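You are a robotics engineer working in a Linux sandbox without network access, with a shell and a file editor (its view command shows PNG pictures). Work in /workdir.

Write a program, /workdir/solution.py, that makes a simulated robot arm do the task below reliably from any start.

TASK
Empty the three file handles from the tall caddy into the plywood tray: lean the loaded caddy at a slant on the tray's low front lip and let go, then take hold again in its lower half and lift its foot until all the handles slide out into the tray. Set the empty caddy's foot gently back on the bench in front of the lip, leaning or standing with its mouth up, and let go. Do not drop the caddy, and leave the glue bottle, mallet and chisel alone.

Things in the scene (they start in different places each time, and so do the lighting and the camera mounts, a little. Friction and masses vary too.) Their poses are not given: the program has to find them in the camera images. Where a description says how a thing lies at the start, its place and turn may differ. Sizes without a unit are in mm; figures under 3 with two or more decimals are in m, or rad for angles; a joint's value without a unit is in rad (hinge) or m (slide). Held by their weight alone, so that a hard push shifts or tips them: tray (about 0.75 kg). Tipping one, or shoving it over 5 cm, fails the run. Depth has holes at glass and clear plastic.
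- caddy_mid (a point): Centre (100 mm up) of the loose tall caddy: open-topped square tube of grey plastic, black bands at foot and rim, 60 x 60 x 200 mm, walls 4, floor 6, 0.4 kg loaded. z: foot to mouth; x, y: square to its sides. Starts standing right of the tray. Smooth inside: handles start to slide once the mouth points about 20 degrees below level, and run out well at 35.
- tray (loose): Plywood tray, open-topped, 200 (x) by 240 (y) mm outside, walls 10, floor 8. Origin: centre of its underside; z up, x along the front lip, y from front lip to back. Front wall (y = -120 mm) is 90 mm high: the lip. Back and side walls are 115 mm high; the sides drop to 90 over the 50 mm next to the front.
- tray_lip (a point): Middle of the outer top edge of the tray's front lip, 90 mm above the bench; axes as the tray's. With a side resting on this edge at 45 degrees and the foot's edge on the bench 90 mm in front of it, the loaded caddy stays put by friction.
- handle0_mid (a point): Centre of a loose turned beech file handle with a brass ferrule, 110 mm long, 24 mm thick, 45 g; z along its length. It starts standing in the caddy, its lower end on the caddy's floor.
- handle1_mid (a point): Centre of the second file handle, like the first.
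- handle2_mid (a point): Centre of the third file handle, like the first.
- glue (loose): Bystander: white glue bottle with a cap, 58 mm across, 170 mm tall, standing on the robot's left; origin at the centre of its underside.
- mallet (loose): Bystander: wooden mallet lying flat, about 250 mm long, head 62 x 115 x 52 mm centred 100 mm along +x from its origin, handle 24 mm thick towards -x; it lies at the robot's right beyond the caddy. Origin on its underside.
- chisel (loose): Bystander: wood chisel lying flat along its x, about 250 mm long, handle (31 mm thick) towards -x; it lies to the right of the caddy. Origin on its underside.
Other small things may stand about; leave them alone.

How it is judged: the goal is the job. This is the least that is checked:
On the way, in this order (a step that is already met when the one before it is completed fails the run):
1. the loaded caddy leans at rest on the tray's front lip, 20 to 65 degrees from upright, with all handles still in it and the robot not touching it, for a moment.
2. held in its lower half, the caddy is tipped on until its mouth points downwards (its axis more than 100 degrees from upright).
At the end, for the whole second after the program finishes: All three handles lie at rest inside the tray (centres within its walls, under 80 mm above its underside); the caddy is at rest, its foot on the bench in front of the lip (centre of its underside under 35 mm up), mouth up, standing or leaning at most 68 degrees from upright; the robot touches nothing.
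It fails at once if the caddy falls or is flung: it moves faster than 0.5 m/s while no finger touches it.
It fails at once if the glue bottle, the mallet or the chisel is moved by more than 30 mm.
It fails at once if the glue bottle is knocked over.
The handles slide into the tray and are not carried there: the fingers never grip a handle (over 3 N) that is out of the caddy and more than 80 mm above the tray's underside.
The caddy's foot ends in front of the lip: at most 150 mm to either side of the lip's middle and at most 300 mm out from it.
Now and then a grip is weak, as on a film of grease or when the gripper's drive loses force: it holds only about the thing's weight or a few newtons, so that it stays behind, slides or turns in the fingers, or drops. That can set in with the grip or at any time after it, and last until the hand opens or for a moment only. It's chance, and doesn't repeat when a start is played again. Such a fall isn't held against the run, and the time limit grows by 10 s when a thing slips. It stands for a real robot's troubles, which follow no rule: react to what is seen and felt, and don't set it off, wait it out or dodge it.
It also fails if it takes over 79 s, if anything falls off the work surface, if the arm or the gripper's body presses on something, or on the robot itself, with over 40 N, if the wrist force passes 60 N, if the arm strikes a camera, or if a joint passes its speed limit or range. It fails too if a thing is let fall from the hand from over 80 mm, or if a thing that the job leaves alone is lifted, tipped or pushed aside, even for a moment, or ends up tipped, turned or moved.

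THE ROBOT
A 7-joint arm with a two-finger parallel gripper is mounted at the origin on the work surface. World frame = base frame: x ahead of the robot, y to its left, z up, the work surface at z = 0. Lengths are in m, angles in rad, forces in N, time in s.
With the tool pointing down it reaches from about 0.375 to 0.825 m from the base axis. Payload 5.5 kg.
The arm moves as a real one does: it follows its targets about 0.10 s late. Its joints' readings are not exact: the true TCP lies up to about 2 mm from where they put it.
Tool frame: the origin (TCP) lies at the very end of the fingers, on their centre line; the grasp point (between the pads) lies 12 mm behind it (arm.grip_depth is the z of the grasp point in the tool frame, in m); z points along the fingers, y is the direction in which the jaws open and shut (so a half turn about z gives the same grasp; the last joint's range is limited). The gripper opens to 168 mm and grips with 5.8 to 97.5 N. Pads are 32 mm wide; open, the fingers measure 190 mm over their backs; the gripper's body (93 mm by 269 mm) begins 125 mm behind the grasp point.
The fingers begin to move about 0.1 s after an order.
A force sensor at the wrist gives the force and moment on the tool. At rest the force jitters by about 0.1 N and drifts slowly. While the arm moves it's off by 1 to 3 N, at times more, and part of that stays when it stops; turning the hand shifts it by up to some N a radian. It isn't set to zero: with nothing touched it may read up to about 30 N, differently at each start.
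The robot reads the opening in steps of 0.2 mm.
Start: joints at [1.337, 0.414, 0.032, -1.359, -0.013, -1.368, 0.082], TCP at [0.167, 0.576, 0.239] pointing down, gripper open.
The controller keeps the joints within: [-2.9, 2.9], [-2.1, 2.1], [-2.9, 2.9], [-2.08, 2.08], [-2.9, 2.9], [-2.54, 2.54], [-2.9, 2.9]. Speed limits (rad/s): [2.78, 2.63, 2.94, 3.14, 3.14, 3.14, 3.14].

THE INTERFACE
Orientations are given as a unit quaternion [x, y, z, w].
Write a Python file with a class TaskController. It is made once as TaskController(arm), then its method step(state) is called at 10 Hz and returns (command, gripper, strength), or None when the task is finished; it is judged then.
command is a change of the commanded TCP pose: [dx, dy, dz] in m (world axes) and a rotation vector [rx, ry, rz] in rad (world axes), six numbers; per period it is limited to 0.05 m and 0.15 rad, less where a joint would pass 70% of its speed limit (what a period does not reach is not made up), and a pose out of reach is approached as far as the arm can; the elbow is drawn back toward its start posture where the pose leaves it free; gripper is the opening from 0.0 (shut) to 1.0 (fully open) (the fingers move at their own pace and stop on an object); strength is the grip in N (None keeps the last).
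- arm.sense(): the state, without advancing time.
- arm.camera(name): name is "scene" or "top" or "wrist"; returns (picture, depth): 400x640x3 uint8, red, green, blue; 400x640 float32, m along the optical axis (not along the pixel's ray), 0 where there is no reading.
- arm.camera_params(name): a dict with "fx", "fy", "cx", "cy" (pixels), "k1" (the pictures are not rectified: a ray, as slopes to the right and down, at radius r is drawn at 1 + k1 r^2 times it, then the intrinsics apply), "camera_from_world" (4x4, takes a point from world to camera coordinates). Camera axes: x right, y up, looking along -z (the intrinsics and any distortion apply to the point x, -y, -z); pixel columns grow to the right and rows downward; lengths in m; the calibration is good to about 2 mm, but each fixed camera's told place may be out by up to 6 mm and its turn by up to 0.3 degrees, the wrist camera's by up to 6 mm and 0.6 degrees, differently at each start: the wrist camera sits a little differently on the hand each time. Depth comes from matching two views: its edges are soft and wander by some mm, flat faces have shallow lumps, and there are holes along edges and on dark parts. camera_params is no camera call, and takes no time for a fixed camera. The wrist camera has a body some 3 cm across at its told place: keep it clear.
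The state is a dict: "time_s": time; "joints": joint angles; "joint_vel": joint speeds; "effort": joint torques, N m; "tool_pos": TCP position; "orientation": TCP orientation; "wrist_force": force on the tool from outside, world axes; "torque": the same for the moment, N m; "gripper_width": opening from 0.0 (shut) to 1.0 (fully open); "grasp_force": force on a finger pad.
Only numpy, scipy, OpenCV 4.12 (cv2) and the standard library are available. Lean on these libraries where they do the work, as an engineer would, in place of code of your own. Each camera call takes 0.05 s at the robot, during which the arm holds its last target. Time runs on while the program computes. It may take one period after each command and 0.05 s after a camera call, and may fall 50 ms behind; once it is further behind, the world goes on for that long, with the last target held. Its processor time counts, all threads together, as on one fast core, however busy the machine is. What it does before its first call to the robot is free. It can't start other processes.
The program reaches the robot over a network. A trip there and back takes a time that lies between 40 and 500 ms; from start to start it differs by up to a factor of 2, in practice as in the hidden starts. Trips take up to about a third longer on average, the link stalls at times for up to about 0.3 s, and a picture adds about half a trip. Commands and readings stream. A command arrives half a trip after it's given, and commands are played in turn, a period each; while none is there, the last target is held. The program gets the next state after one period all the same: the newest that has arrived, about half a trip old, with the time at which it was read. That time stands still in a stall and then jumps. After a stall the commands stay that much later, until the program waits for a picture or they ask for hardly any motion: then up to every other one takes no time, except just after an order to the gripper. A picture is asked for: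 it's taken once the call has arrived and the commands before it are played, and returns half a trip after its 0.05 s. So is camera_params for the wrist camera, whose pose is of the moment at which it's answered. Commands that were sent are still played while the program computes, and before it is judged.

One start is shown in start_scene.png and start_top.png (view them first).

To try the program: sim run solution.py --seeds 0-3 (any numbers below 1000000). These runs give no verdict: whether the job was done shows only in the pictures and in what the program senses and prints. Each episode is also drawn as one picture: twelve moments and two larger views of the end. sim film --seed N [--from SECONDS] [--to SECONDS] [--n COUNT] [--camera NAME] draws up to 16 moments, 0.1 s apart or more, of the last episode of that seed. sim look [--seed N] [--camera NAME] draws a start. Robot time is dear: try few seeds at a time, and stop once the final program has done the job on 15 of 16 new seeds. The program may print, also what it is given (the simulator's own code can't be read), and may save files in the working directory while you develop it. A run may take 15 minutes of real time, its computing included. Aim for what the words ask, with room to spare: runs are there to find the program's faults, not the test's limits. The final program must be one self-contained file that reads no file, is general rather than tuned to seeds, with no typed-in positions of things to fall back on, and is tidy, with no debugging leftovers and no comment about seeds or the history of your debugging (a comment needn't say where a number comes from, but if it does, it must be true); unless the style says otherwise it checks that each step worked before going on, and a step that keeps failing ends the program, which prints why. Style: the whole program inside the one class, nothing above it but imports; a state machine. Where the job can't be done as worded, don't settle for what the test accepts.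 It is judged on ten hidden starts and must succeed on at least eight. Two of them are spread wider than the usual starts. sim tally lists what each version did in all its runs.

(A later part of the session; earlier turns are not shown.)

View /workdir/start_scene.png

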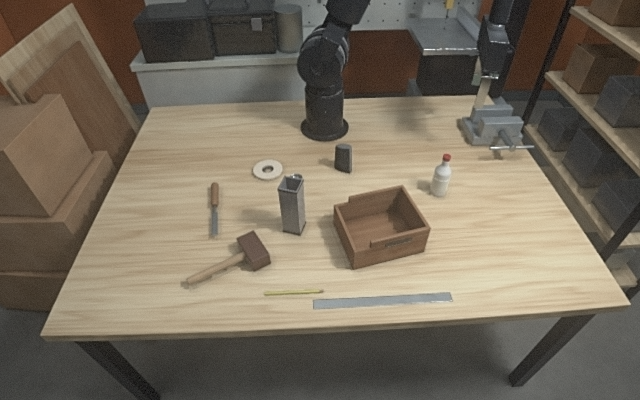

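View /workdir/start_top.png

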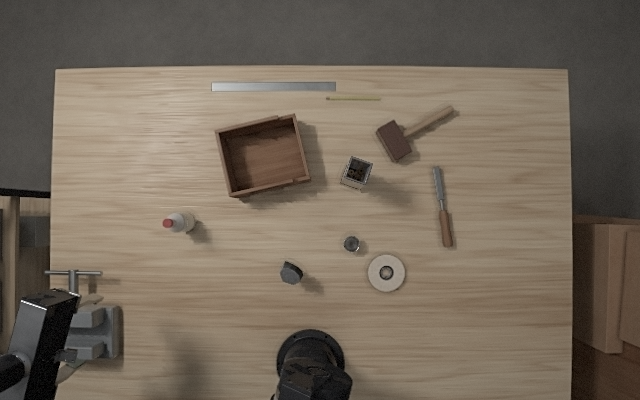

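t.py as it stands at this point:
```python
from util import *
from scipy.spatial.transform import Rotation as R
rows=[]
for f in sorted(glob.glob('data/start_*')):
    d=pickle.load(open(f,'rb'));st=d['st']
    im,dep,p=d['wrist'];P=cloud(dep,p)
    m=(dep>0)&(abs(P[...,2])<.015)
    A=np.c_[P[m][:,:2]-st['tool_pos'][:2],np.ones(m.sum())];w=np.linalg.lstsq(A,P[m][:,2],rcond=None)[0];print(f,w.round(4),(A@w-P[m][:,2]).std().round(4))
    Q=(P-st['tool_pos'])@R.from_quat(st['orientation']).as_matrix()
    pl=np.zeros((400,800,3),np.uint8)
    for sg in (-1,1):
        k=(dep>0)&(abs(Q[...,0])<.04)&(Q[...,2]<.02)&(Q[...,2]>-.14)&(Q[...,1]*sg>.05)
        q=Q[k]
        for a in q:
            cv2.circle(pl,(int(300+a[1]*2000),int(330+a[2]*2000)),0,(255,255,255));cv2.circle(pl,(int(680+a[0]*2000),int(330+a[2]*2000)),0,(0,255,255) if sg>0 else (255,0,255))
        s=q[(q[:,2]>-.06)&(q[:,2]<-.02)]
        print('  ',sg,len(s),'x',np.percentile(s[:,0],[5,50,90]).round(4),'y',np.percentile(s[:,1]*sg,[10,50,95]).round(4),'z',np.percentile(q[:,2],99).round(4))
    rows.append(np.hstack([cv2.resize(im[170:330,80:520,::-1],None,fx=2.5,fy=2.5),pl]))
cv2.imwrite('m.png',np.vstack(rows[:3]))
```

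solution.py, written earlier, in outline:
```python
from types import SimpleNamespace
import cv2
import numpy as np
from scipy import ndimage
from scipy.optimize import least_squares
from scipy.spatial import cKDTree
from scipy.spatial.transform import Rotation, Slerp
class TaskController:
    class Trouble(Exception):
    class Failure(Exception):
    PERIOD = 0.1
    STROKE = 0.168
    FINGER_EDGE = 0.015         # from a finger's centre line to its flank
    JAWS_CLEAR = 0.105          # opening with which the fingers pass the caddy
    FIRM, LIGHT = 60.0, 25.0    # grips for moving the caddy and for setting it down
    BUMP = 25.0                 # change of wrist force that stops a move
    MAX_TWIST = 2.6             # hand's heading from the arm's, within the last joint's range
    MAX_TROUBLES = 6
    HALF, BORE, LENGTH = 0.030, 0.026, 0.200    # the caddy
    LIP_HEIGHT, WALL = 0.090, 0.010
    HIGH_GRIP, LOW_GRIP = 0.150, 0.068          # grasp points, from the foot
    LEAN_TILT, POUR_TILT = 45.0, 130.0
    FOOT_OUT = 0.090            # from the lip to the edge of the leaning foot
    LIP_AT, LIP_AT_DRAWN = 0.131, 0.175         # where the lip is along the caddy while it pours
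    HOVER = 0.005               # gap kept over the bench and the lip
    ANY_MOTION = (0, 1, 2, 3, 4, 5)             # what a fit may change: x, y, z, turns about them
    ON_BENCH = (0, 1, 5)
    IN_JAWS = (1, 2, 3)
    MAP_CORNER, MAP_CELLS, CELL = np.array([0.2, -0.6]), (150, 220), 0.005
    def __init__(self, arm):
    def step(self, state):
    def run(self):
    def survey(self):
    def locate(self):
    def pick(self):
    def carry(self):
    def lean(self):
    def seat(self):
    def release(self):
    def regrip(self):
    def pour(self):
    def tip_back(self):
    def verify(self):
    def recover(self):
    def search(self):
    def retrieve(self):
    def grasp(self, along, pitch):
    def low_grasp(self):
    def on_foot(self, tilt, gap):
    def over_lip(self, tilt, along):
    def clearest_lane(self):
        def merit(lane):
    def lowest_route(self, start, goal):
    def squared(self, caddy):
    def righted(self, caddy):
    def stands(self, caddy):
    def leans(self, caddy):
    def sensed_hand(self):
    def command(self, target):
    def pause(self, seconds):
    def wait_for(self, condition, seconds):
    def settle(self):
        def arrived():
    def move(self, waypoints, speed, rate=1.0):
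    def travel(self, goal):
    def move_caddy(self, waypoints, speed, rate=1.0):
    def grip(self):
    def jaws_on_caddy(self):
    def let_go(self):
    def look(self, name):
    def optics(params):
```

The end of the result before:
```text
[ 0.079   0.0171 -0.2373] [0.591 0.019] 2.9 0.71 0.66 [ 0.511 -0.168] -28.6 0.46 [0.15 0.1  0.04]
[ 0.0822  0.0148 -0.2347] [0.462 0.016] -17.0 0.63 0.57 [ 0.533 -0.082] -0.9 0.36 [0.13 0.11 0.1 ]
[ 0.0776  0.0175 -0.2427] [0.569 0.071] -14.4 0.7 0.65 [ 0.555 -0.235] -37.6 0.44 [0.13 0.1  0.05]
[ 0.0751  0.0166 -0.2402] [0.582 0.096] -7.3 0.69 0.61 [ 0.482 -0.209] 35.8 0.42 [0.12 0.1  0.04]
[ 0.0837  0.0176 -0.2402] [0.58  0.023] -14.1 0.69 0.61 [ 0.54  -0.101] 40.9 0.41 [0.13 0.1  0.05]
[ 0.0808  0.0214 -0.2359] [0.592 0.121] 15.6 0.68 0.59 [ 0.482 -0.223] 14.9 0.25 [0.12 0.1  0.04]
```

```bash
cd /workdir; cat solution.py dbg.py > dev.py; sim run dev.py --seeds 0-1; ls pics
```

```text
seed 0: ran (85.44 s, 0.72 s of it while the program computed)
  peaks (forces smoothed over 0.04 s; joint_speed as a share of its limit): {'wrist_N': 16.76, 'joint_speed': 0.61}
  printed:
    0.0 survey
    tag 76acd200
    survey: the arm does not reach its goal
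    6.3 recover
    7.1 survey
    survey: the arm does not reach its goal
    14.1 recover
    15.1 survey
    22.1 locate
        scene foot [ 97.8 -68.6   0. ] tilt 0.0 yaw 20.5 low 0.0 sup 0.51 cpu 0.02 tray [469.8  10.5] -16.8 sup 0.65 lane 0.030
    23.3 pick
        hold foot [ 97.7 -68.3   0.2] tilt 0.3 yaw 20.5 low 0.0 sup 0.55 cpu 0.01 tcp [  0.3 138.3] pitch 0.3
    25.7 carry
        lift 0.036
        hold foot [ 97.6 -68.1  36.5] tilt 0.3 yaw 20.5 low 36.4 sup 0.52 cpu 0.02 tcp [  0.3 138.2] pitch 0.3
        hold foot [  30.  -120.1   36.1] tilt 0.0 yaw -0.0 low 36.1 sup 0.52 cpu 0.02 tcp [  0.3 138.4] pitch 0.3
    28.0 lean
        hold foot [  30.  -118.6   14.4] tilt 18.0 yaw -0.0 low 5.1 sup 0.56 cpu 0.01 tcp [  0.3 138.3] pitch 0.3
        hold foot [  30.  -115.4   20.6] tilt 31.9 yaw 0.0 low 4.7 sup 0.56 cpu 0.01 tcp [  0.3 138.5] pitch 0.3
        hold foot [  30.  -111.3   25.6] tilt 43.9 yaw 0.0 low 4.8 sup 0.50 cpu 0.01 tcp [  0.2 138.5] pitch 0.5
    31.3 seat
        hold foot [  30.  -111.9   20.5] tilt 44.3 yaw 0.0 low -0.5 sup 0.50 cpu 0.02 tcp [  0.3 138.3] pitch 0.1
    33.1 release
    33.7 locate
    locate: the arm does not reach its goal
    39.0 recover
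    39.5 search
    search: the arm does not reach its goal
    44.6 recover
    46.1 search
    46.5 locate
        scene foot [  30.8 -111.5   19.7] tilt 44.7 yaw 0.5 low -1.9 sup 0.46 cpu 0.05 tray [472.2   8.5] -16.7 sup 0.55 lane 0.030
    51.0 regrip
        hold foot [  30.8 -112.9   18.8] tilt 44.7 yaw 0.5 low -2.7 sup 0.34 cpu 0.01 tcp [19.8 67.9] pitch -85.1
    53.2 pour
        hold foot [  29.1 -127.7   61.7] tilt 62.0 yaw -0.0 low 35.2 sup 0.34 cpu 0.01 tcp [19.7 67.4] pitch -85.0
        hold foot [  29.1 -123.8  139.1] tilt 97.7 yaw 0.0 low 82.4 sup 0.36 cpu 0.02 tcp [15.  70.7] pitch -84.8
        hold foot [ 29.1 -71.  204.1] tilt 130.3 yaw 0.0 low 51.9 sup 0.36 cpu 0.01 tcp [15.  71.3] pitch -85.0
        hold foot [ 29.1 -94.2 239.2] tilt 134.0 yaw 0.0 low 78.7 sup 0.36 cpu 0.01 tcp [15.  71.3] pitch -85.0
    59.8 tip_back
        hold foot [  29.1 -171.1  119.1] tilt 88.0 yaw 0.0 low 89.1 sup 0.34 cpu 0.01 tcp [15.  71.3] pitch -85.0
        hold foot [  29.1 -111.1   26.2] tilt 45.0 yaw 0.0 low 5.0 sup 0.36 cpu 0.01 tcp [15.  71.3] pitch -85.0
    62.8 seat
        hold foot [  29.1 -111.2   19.1] tilt 44.9 yaw 0.0 low -2.1 sup 0.35 cpu 0.01 tcp [15.  71.3] pitch -84.9
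    64.8 release
    65.3 verify
    verify: the arm does not reach its goal
    70.3 recover
    71.8 search
    72.9 locate
    locate: the arm does not reach its goal
    78.5 recover
    79.0 search
    search: the arm does not reach its goal
    Giving up: steps keep failing.
seed 1: ran (52.37 s, 1.42 s of it while the program computed)
  peaks (forces smoothed over 0.04 s; joint_speed as a share of its limit): {'wrist_N': 13.28, 'joint_speed': 0.42}
  printed:
    0.0 survey
    tag 81feeaa0
    4.5 locate
        scene foot [-196.5 -307.1    0. ] tilt 0.0 yaw -0.4 low 0.0 sup 0.49 cpu 0.03 tray [596.9 118.2] 15.4 sup 0.05 lane 0.000
    9.1 pick
        hold foot [-196.5 -309.     1.1] tilt 0.0 yaw -0.4 low 1.1 sup 0.51 cpu 0.02 tcp [  2.  137.4] pitch 0.0
    11.5 carry
        lift 0.016
        hold foot [-196.5 -308.9   17. ] tilt 0.1 yaw -0.4 low 17.0 sup 0.51 cpu 0.01 tcp [  2.  137.5] pitch 0.1
        hold foot [   0. -120.   16.] tilt 0.0 yaw -0.0 low 16.0 sup 0.51 cpu 0.01 tcp [  2.1 137.5] pitch 0.1
    15.0 lean
        hold foot [   0.  -118.4   14.3] tilt 18.0 yaw -0.0 low 5.1 sup 0.52 cpu 0.01 tcp [  2.  137.4] pitch 0.1
        hold foot [   0.  -115.5   20.9] tilt 32.0 yaw -0.0 low 5.0 sup 0.53 cpu 0.01 tcp [  2.  137.5] pitch 0.1
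        hold foot [   0.  -111.4   25.8] tilt 43.9 yaw -0.0 low 5.0 sup 0.45 cpu 0.01 tcp [  2.  137.4] pitch 0.2
    17.8 seat
        hold foot [   0.  -110.6   20.8] tilt 43.5 yaw -0.0 low 0.2 sup 0.46 cpu 0.01 tcp [  1.7 137.5] pitch 0.6
    19.2 release
    19.7 locate
        scene foot [  -1.6 -110.    18.5] tilt 44.1 yaw -0.8 low -2.7 sup 0.42 cpu 0.04 tray [597.6 117.3] 15.5 sup 0.58 lane 0.000
    24.8 regrip
        hold foot [  -1.6 -109.8   18.6] tilt 44.0 yaw -0.8 low -2.6 sup 0.34 cpu 0.01 tcp [19.5 66.1] pitch -84.9
    27.0 pour
        hold foot [   0.2 -128.2   61.4] tilt 62.0 yaw -0.0 low 34.9 sup 0.34 cpu 0.01 tcp [19.4 66.1] pitch -84.9
        hold foot [   0.2 -119.7  143.6] tilt 98.0 yaw -0.0 low 86.0 sup 0.33 cpu 0.01 tcp [19.4 66. ] pitch -84.9
        hold foot [ 2.00e-01 -6.99e+01  2.04e+02] tilt 130.9 yaw -0.0 low 50.5 sup 0.35 cpu 0.01 tcp [19.4 66. ] pitch -85.8
        hold foot [ 2.000e-01 -9.420e+01  2.392e+02] tilt 134.0 yaw -0.0 low 78.7 sup 0.36 cpu 0.01 tcp [19.4 66. ] pitch -85.7
    33.4 tip_back
        hold foot [   0.2 -171.2  119.1] tilt 88.0 yaw 0.0 low 89.1 sup 0.36 cpu 0.01 tcp [19.4 66.1] pitch -85.8
        hold foot [   0.2 -111.4   25.9] tilt 45.0 yaw -0.0 low 4.7 sup 0.34 cpu 0.01 tcp [19.4 66.4] pitch -85.7
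    36.3 seat
        hold foot [   0.2 -111.3   18.3] tilt 44.8 yaw -0.0 low -2.8 sup 0.35 cpu 0.02 tcp [19.5 66.4] pitch -85.6
    38.4 release
    38.9 verify
    verify: the arm does not reach its goal
    44.0 recover
    44.9 search
    search: the caddy is not to be seen
    46.0 recover
    46.0 search
    search: the caddy is not to be seen
    46.9 recover
    46.9 search
    search: the caddy is not to be seen
    47.8 recover
    47.8 search
    search: the caddy is not to be seen
    48.7 recover
    48.7 search
    search: the caddy is not to be seen
    49.6 recover
    49.6 search
    search: the caddy is not to be seen
    Giving up: steps keep failing.
seed 0 drawn, picture: /workdir/pics/film_8_0.png
seed 1 drawn, picture: /workdir/pics/film_8_1.png
2 run
film_8_0.png
film_8_1.png
look_1.png
look_2.png
look_3.png
look_4.png
look_5.png
look_6.png
look_7.png
```

View /workdir/pics/film_8_1.png

```bash
cd /workdir; cat > k.py <<'E'
import pickle,numpy as np,glob
from scipy.spatial.transform import Rotation as R
from scipy.optimize import least_squares
np.set_printoptions(suppress=True,linewidth=200,precision=3)
L=[]
for f in ('76acd200','81feeaa0'):
    log,_=pickle.load(open(f'data/run_{f}.pkl','rb'));L+=log
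    for n,st,h in log[::12]:
        if f[0]=='8' or st['time_s']<40: print(n,round(st['time_s'],1),st['joints'],st['tool_pos'],h[:3,3],(st['wrist_force']-log[0][1]['wrist_force']).round(1))
def fk(q,p):
    T=np.eye(3);x=np.zeros(3)
    for a,qq,d in zip('zyzyzyz',q*[1,1,1,-1,1,-1,1],[[0,0,0],[p[4],0,p[0]],[0,0,0],[p[5],0,p[1]],[0,0,0],[p[6],0,p[2]],[p[7],0,p[3]]]):
        x=x+T@d;T=T@R.from_euler(a,qq).as_matrix()
    return x,T
S=[l[1] for l in L[::15]]
r=least_squares(lambda p:np.concatenate([fk(s['joints'],p)[0]-s['tool_pos'] for s in S]),[.3,.4,.4,.3,0,0,0,0]);print(r.x.round(4).tolist(),abs(r.fun).max())
for s in S[::30]:print(fk(s['joints'],r.x)[1].T@R.from_quat(s['orientation']).as_matrix())
for n,st,h in log:
    if n in('seat','release'):print(n,round(st['time_s'],2),(st['tool_pos'][2]*1e3).round(1),(h[2,3]*1e3).round(1),st['wrist_force'].round(1),round(st['grasp_force'],1))
E
python3 k.py
```

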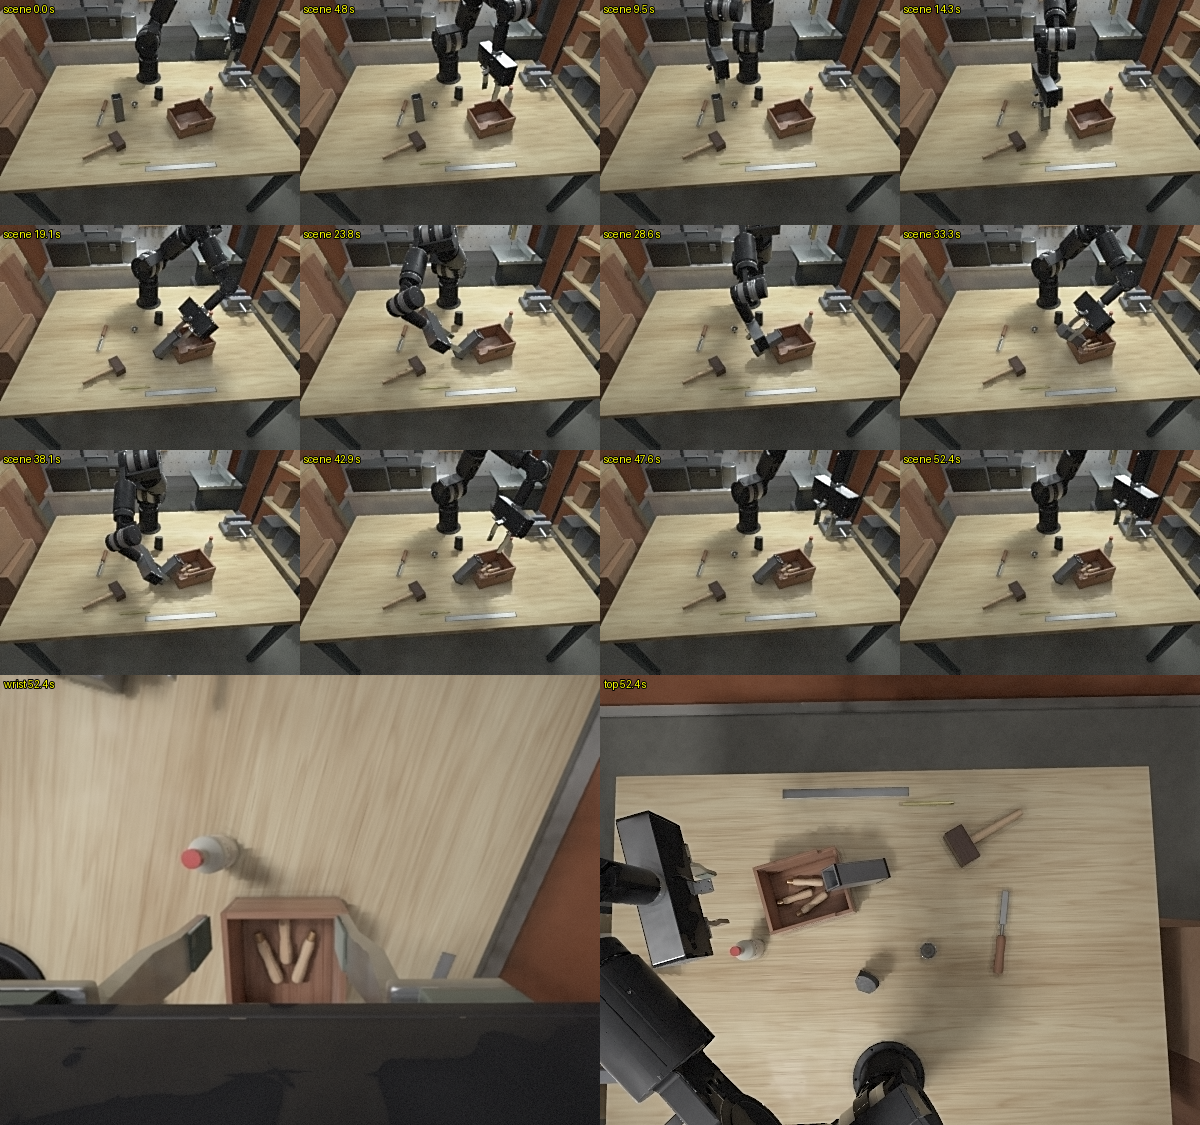

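```text
survey 0.0 [ 1.337  0.415  0.032 -1.36  -0.013 -1.368  0.082] [0.167 0.576 0.238] [0.17  0.571 0.238] [0. 0. 0.]
survey 2.1 [ 1.034  0.178 -0.179 -1.655  0.032 -1.309 -0.437] [0.329 0.331 0.252] [0.383 0.249 0.253] [-0.2  0.2 -0.1]
survey 3.3 [ 0.502  0.263 -0.279 -1.541  0.078 -1.346 -1.069] [0.486 0.096 0.26 ] [0.486 0.093 0.26 ] [-0.   0.9  0.1]
survey 4.5 [ 0.441  0.242 -0.204 -1.559  0.051 -1.346 -1.048] [0.485 0.093 0.261] [0.486 0.093 0.26 ] [-0.2  0.2 -0.3]
survey 5.7 [ 0.403  0.229 -0.156 -1.572  0.036 -1.343 -1.036] [0.486 0.093 0.26 ] [0.486 0.093 0.26 ] [-0.1 -0.  -0.1]
recover 6.9 [ 0.378  0.221 -0.124 -1.579  0.028 -1.343 -1.029] [0.486 0.093 0.26 ] [0.486 0.093 0.26 ] [-0.5  0.  -0.2]
survey 8.5 [ 0.437  0.246 -0.164 -1.551  0.038 -1.342 -0.288] [0.492 0.109 0.26 ] [0.493 0.118 0.26 ] [ 0.7 -0.2 -0.1]
survey 9.7 [ 0.552  0.308 -0.253 -1.483  0.076 -1.354  1.036] [0.502 0.141 0.26 ] [0.503 0.15  0.26 ] [ 0.4 -2.  -0.1]
survey 10.9 [ 0.627  0.361 -0.311 -1.425  0.11  -1.369  2.174] [0.509 0.169 0.26 ] [0.509 0.17  0.26 ] [-0.6 -3.  -0.3]
survey 12.1 [ 0.558  0.333 -0.209 -1.446  0.069 -1.372  2.208] [0.508 0.17  0.26 ] [0.509 0.17  0.26 ] [-0.4 -2.5 -0.4]
survey 13.3 [ 0.511  0.314 -0.144 -1.462  0.045 -1.367  2.227] [0.509 0.171 0.26 ] [0.509 0.17  0.26 ] [-0.5 -2.4 -0. ]
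recover 14.5 [ 0.48   0.303 -0.102 -1.472  0.031 -1.366  2.239] [0.509 0.171 0.26 ] [0.509 0.171 0.26 ] [-0.6 -2.6  0. ]
survey 16.2 [ 0.425  0.28  -0.042 -1.499  0.012 -1.362  1.956] [0.507 0.164 0.26 ] [0.505 0.156 0.26 ] [-0.  -3.1 -0. ]
survey 17.4 [ 0.287  0.217  0.067 -1.574 -0.014 -1.35   0.631] [0.497 0.132 0.26 ] [0.495 0.124 0.26 ] [ 0.4 -1.7 -0.7]
survey 18.6 [ 0.199  0.175  0.106 -1.625 -0.019 -1.342 -0.716] [0.488 0.1   0.26 ] [0.486 0.094 0.26 ] [-0.1  0.5 -0.7]
survey 19.9 [ 0.231  0.18   0.055 -1.621 -0.01  -1.341 -0.99 ] [0.486 0.094 0.26 ] [0.486 0.094 0.26 ] [-0.1  0.3  0.1]
survey 21.1 [ 0.268  0.19   0.011 -1.61  -0.002 -1.342 -0.998] [0.486 0.094 0.26 ] [0.486 0.094 0.26 ] [-0.1  0.2  0.2]
locate 22.4 [ 0.291  0.196 -0.017 -1.603  0.004 -1.343 -1.01 ] [0.486 0.094 0.26 ] [0.5   0.048 0.257] [-0.3  1.2  0. ]
pick 23.8 [ 0.007  0.297 -0.055 -1.502  0.017 -1.343 -1.629] [ 0.533 -0.061  0.25 ] [ 0.542 -0.079  0.224] [-0.8  0.6  0.8]
pick 25.0 [-0.035  0.405 -0.053 -1.638  0.023 -1.1   -1.73 ] [ 0.543 -0.083  0.138] [ 0.544 -0.083  0.138] [-0.5  0.2 -0.1]
carry 26.4 [-0.035  0.393 -0.051 -1.627  0.022 -1.125 -1.728] [ 0.542 -0.082  0.149] [ 0.544 -0.083  0.17 ] [-0.4 -0.3 -4.1]
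carry 27.8 [-0.021  0.288 -0.126 -1.711  0.032 -1.147 -1.536] [ 0.486 -0.106  0.175] [ 0.466 -0.112  0.175] [ 0.2  0.4 -3.3]
lean 29.2 [ 0.235  0.345 -0.134 -1.788 -0.2   -1.114 -1.074] [ 0.473 -0.079  0.145] [ 0.477 -0.07   0.146] [ 0.1 -0.1 -3.6]
lean 30.9 [ 0.478  0.57  -0.11  -1.647 -0.396 -1.325 -0.726] [ 0.487 -0.037  0.139] [ 0.491 -0.022  0.131] [-1.  -1.4 -3.4]
seat 32.3 [ 0.577  0.758 -0.107 -1.517 -0.455 -1.468 -0.61 ] [ 0.494 -0.013  0.124] [ 0.494 -0.013  0.121] [-0.3 -0.3 -4.6]
locate 33.7 [ 0.586  0.768 -0.122 -1.515 -0.446 -1.458 -0.614] [ 0.494 -0.013  0.119] [ 0.494 -0.013  0.125] [-0.3 -0.4 -0.8]
locate 34.9 [ 0.102  0.241 -0.196 -1.668  0.076 -1.234 -1.402] [ 0.479 -0.061  0.216] [ 0.472 -0.085  0.214] [-0.5  1.6  0.5]
locate 36.1 [-0.681  0.535 -0.075 -1.677  0.681 -1.358 -2.333] [ 0.466 -0.109  0.132] [ 0.465 -0.11   0.13 ] [0.3 0.2 1.3]
locate 37.3 [-0.748  0.516  0.014 -1.701  0.644 -1.334 -2.302] [ 0.464 -0.11   0.13 ] [ 0.465 -0.11   0.13 ] [-0.2 -0.1  0.9]
locate 38.5 [-0.786  0.504  0.066 -1.714  0.626 -1.32  -2.285] [ 0.465 -0.11   0.13 ] [ 0.465 -0.11   0.13 ] [-0.  -0.3  0.9]
search 39.7 [-0.808  0.496  0.097 -1.723  0.614 -1.313 -2.272] [ 0.465 -0.11   0.131] [ 0.469 -0.089  0.176] [-0.4 -0.3  0.2]
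survey 0.0 [ 1.338  0.415  0.032 -1.36  -0.013 -1.368  0.081] [0.167 0.576 0.238] [0.172 0.572 0.238] [0. 0. 0.]
survey 1.9 [ 0.896  0.297 -0.084 -1.497  0.025 -1.341 -0.794] [0.392 0.367 0.253] [0.458 0.303 0.254] [ 1.2  1.  -0.6]
survey 3.1 [ 0.437  0.436 -0.051 -1.278  0.023 -1.426 -1.464] [0.572 0.199 0.261] [0.572 0.196 0.26 ] [0.5 1.  0.2]
survey 4.3 [ 0.411  0.427 -0.015 -1.29   0.007 -1.426 -1.451] [0.572 0.196 0.26 ] [0.572 0.196 0.26 ] [ 0.1  1.2 -0.1]
locate 5.7 [ 0.132  0.271 -0.137 -1.53   0.036 -1.342 -1.867] [ 0.515 -0.031  0.255] [ 0.494 -0.117  0.252] [-0.   0.2 -0.5]
locate 6.9 [-0.176  0.283 -0.176 -1.533  0.051 -1.331 -2.22 ] [ 0.475 -0.199  0.249] [ 0.473 -0.199  0.25 ] [ 0.5  0.7 -0.3]
locate 8.1 [-0.21   0.268 -0.132 -1.546  0.036 -1.33  -2.208] [ 0.474 -0.199  0.25 ] [ 0.473 -0.199  0.25 ] [0.3 0.4 0.4]
pick 9.5 [-0.233  0.261 -0.104 -1.553  0.028 -1.328 -2.201] [ 0.474 -0.199  0.25 ] [ 0.48  -0.213  0.236] [ 0.4  0.9 -0.2]
pick 10.7 [-0.292  0.398 -0.092 -1.654  0.04  -1.093 -2.227] [ 0.489 -0.23   0.138] [ 0.489 -0.23   0.138] [ 0.4  0.6 -0.1]
carry 12.0 [-0.302  0.388 -0.077 -1.656  0.033 -1.1   -2.221] [ 0.488 -0.23   0.142] [ 0.489 -0.23   0.154] [ 0.2  0.3 -5. ]
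carry 13.4 [-0.19   0.393 -0.032 -1.611  0.013 -1.138 -2.06 ] [ 0.531 -0.159  0.154] [ 0.546 -0.133  0.154] [ 0.6  0.8 -3.9]
carry 14.6 [-0.013  0.475  0.034 -1.481 -0.018 -1.186 -1.814] [ 0.604 -0.037  0.154] [ 0.619 -0.011  0.154] [ 0.   0.7 -4.6]
lean 15.9 [ 0.34   0.515 -0.039 -1.519 -0.258 -1.13  -1.423] [0.618 0.042 0.147] [0.617 0.047 0.144] [ 0.6  1.3 -3.5]
lean 17.4 [ 0.673  0.649 -0.147 -1.541 -0.508 -1.181 -1.034] [0.608 0.078 0.138] [0.603 0.095 0.129] [ 0.6 -0.7 -3.2]
seat 18.8 [ 0.823  0.794 -0.189 -1.496 -0.595 -1.262 -0.866] [0.601 0.104 0.123] [0.601 0.104 0.119] [-0.1  1.4 -3.9]
locate 20.1 [ 0.808  0.74  -0.198 -1.485 -0.557 -1.275 -0.947] [0.601 0.102 0.147] [0.605 0.09  0.217] [-0.8  2.  -1.7]
locate 21.3 [-0.218  0.609  0.101 -1.13   0.322 -1.564 -1.994] [0.625 0.024 0.22 ] [0.626 0.011 0.18 ] [ 0.4  0.7 -0. ]
locate 22.5 [-0.47   0.862  0.284 -1.05   0.404 -1.63  -2.135] [0.628 0.005 0.131] [0.628 0.005 0.13 ] [ 0.4  0.4 -0.3]
locate 23.7 [-0.496  0.855  0.335 -1.066  0.373 -1.62  -2.117] [0.628 0.005 0.13 ] [0.628 0.005 0.13 ] [ 0.6  0.6 -0.3]
regrip 25.1 [-0.513  0.851  0.365 -1.076  0.355 -1.614 -2.106] [0.628 0.005 0.13 ] [0.626 0.011 0.123] [ 0.8  0.3 -0.1]
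regrip 26.3 [-0.445  0.86   0.346 -1.267  0.381 -1.393 -2.129] [0.611 0.069 0.053] [0.611 0.069 0.053] [ 0.5  0.5 -0.6]
pour 27.6 [-0.409  0.805  0.324 -1.3    0.348 -1.354 -2.11 ] [0.612 0.063 0.059] [0.614 0.061 0.068] [ 1.3 -0.3 -5.5]
pour 29.0 [-0.007  0.563  0.119 -1.485  0.067 -1.121 -1.774] [0.614 0.056 0.092] [0.614 0.059 0.104] [ 1.1  1.  -3.5]
pour 30.4 [ 0.53   0.584 -0.104 -1.555 -0.389 -1.108 -1.204] [0.612 0.067 0.127] [0.61  0.073 0.134] [ 1.2  0.9 -3.7]
pour 31.7 [ 0.811  0.767 -0.202 -1.501 -0.613 -1.277 -0.896] [0.607 0.084 0.147] [0.607 0.086 0.146] [ 0.1  1.1 -2.9]
pour 32.9 [ 0.82   0.755 -0.241 -1.499 -0.638 -1.301 -0.921] [0.613 0.061 0.178] [0.614 0.059 0.179] [ 0.5  1.3 -2. ]
tip_back 34.3 [ 0.498  0.571 -0.152 -1.538 -0.371 -1.109 -1.293] [0.622 0.027 0.146] [0.625 0.021 0.122] [ 0.   0.7 -1.6]
tip_back 35.6 [-0.104  0.623  0.117 -1.42   0.162 -1.169 -1.92 ] [0.621 0.036 0.08 ] [0.617 0.047 0.07 ] [ 0.6 -0.3 -2.5]
seat 37.0 [-0.426  0.855  0.319 -1.253  0.4   -1.409 -2.154] [0.612 0.071 0.059] [0.611 0.068 0.057] [ 0.4  0.5 -2.8]
seat 38.2 [-0.437  0.861  0.332 -1.261  0.387 -1.396 -2.151] [0.611 0.068 0.052] [0.611 0.068 0.051] [ 0.9 -1.3  0.2]
verify 39.5 [-0.404  0.703  0.333 -1.268  0.384 -1.473 -2.047] [0.606 0.078 0.145] [0.6   0.096 0.209] [ 0.1  0.1 -0.4]
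verify 40.7 [ 0.582  0.461  0.188 -1.433 -0.381 -1.423 -1.01 ] [0.542 0.239 0.219] [0.544 0.233 0.222] [-0.1  3.6 -0.5]
verify 41.9 [ 0.648  0.486  0.093 -1.398 -0.358 -1.431 -1.026] [0.543 0.233 0.222] [0.544 0.233 0.222] [0.  0.9 0.5]
verify 43.1 [ 0.687  0.499  0.035 -1.383 -0.334 -1.425 -1.046] [0.544 0.234 0.222] [0.544 0.233 0.222] [0.2 0.7 0. ]
recover 44.3 [ 0.711  0.508 -0.002 -1.372 -0.317 -1.422 -1.059] [0.544 0.234 0.222] [0.544 0.234 0.222] [0.2 0.6 0.2]
search 45.5 [ 0.686  0.496  0.042 -1.204 -0.183 -1.52  -1.102] [0.534 0.31  0.267] [0.525 0.37  0.309] [-0.4  0.5  0.3]
search 47.7 [ 0.635  0.496  0.122 -1.033 -0.058 -1.617 -1.101] [0.523 0.387 0.32 ] [0.523 0.387 0.32 ] [0.6 0.2 0.4]
search 50.4 [ 0.634  0.495  0.125 -1.033 -0.059 -1.617 -1.101] [0.523 0.387 0.32 ] [0.523 0.387 0.32 ] [0.7 0.3 0.8]
[0.2996, 0.4968, 0.4096, 0.4122, -0.0136, -0.041, 0.036, -0.0516] 0.06280654737699048
[[-1.  0.  0.]
 [-0. -1. -0.]
 [ 0. -0.  1.]]
[[-1. -0.  0.]
 [ 0. -1.  0.]
 [-0.  0.  1.]]
[[-1.  0. -0.]
 [ 0. -1.  0.]
 [-0.  0.  1.]]
seat 17.82 123.6 123.3 [ 1.2 -4.2 -8.1] 59.9
seat 18.08 122.6 122.8 [ 1.3 -6.2 -7. ] 25.0
seat 18.18 122.7 122.3 [ 1.2 -5.8 -6.9] 25.0
seat 18.28 123.2 121.8 [ 1.4 -5.8 -6.7] 25.0
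seat 18.38 123.8 121.3 [ 1.1 -5.6 -6.8] 25.0
seat 18.48 124.1 120.8 [ 1.2 -6.1 -6.9] 25.0
seat 18.58 124.0 120.3 [ 1.1 -6.  -7. ] 25.0
seat 18.68 123.5 119.8 [ 1.6 -5.9 -6.8] 25.0
seat 18.78 122.5 119.3 [ 0.9 -5.6 -7. ] 25.0
seat 18.88 121.1 118.8 [ 1.3 -6.1 -6.9] 25.0
seat 18.98 120.0 118.3 [ 1.3 -6.1 -7.1] 25.0
seat 19.08 119.5 119.3 [ 0.8 -4.8 -2.9] 25.0
release 19.18 119.3 119.3 [-0.6 -3.9  0.9] 25.0
release 19.43 119.4 119.3 [ 1.3 -5.6 -1.8] 25.0
release 19.53 119.2 119.3 [ 1.5 -6.1 -3.2] 0.0
release 19.63 119.2 119.3 [ 1.2 -6.  -3.1] 0.0
seat 36.31 60.0 59.2 [ 1.9 -7.3 -7.3] 60.0
seat 36.57 57.8 58.7 [ 1.8 -6.6 -6.4] 25.0
seat 36.67 58.1 58.2 [ 1.5 -7.2 -6.5] 25.0
seat 36.77 58.9 57.7 [ 2.  -6.8 -6.4] 25.0
seat 36.87 59.4 57.2 [ 1.5 -6.6 -6.3] 25.0
seat 36.97 59.5 56.7 [ 1.5 -6.5 -5.9] 25.0
seat 37.07 59.3 56.2 [ 1.5 -6.8 -6.2] 25.0
seat 37.17 58.9 55.7 [ 1.8 -6.6 -6.4] 25.0
seat 37.27 58.2 55.2 [ 1.2 -6.6 -6.4] 25.0
seat 37.37 57.6 54.7 [ 1.6 -6.3 -6.3] 25.0
seat 37.47 57.2 54.2 [ 1.6 -6.8 -6.1] 25.0
seat 37.57 56.5 53.7 [ 1.6 -6.6 -6.3] 25.0
seat 37.67 55.4 53.2 [ 1.6 -6.8 -6.5] 25.0
seat 37.77 54.4 52.7 [ 1.5 -7.  -6.5] 25.0
seat 37.87 53.6 52.2 [ 1.2 -6.7 -6.6] 25.0
seat 37.97 53.1 51.7 [ 1.4 -6.4 -6.5] 25.0
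seat 38.07 52.6 51.2 [ 1.7 -7.2 -5.1] 25.0
seat 38.17 52.2 50.7 [ 1.9 -8.3 -2.9] 25.0
seat 38.27 52.1 51.7 [  1.6 -10.4   4.2] 25.0
release 38.37 52.0 51.7 [  1.4 -12.    9.5] 25.0
release 38.62 52.0 51.7 [  1.6 -11.2   6.9] 25.0
release 38.72 51.8 51.7 [ 1.4 -6.6 -3.7] 0.0
release 38.82 51.5 51.7 [ 1.6 -6.7 -3.3] 0.0
```

```bash
cd /workdir; cat > rp.py <<'E'
import pickle,numpy as np,cv2
from types import SimpleNamespace as NS
from solution import TaskController as T
np.set_printoptions(suppress=True,linewidth=200,precision=3)
def view(v):
    K=v['K']
    class A:
        grip_depth=-.0115
        def camera(s,n): return None,v['depth']
        def camera_params(s,n): return dict(fx=K[0,0],fy=K[1,1],cx=K[0,2],cy=K[1,2],k1=v['D'][0],camera_from_world=np.linalg.inv(v['camera']))
    c=T(A());c.hand=v['hand'];c.hold=np.eye(4);w=c.look(v['n']);c.hold=v['hold'];c.tray=v['tray'];c.caddy=v['caddy'];c.clutter=v['clutter'];return c,w
def plot(P,zmax=.2):
    im=np.zeros((600,900,3),np.uint8);P=P[np.argsort(P[:,2])]
    col=cv2.applyColorMap(np.clip(30+P[:,2]/zmax*225,0,255).astype(np.uint8)[:,None],cv2.COLORMAP_TURBO)[:,0]
    for p,k in zip(P,col): cv2.circle(im,(int(450-p[1]*1000),int(820-p[0]*1000)),1,k.tolist(),-1)
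    return im
E
cat > t.py <<'E'
from rp import *
ims=[]
for f in ('76acd200','81feeaa0'):
    log,V=pickle.load(open(f'data/run_{f}.pkl','rb'))
    ims.append(plot(V[-1]['clutter']))
c,a=view(V[-2]);_,b=view(V[-1]);W=[a,b]
P=c.raised_points(W,.025);P=P[c.distances(c.local(P,c.fit(c.tray_faces,c.tray,W,c.ON_BENCH)),c.tray_faces)>.012];ims.append(plot(P));ims.append(plot(c.clusters(P)[0]))
print(c.support(c.caddy_faces,c.caddy,W));f=c.fit(c.caddy_faces,c.caddy,W,c.ANY_MOTION);print(c.apart(f,c.caddy),[c.support(c.caddy_faces,f,[w]) for w in W])
for w in W: print(c.difference(c.tray,c.fit(c.tray_faces,c.tray,[w],c.ON_BENCH)))
cv2.imwrite('m.png',np.vstack([np.hstack(ims[:2]),np.hstack(ims[2:])]))
E
python3 t.py
```

View /workdir/m.png

```text
0.40277564128164406
[0.006 0.052] [np.float64(0.3589510765604856), np.float64(0.5155298081444493)]
[-0.005  0.006  0.     0.     0.     0.008]
[-0.004 -0.001  0.     0.     0.     0.001]
```

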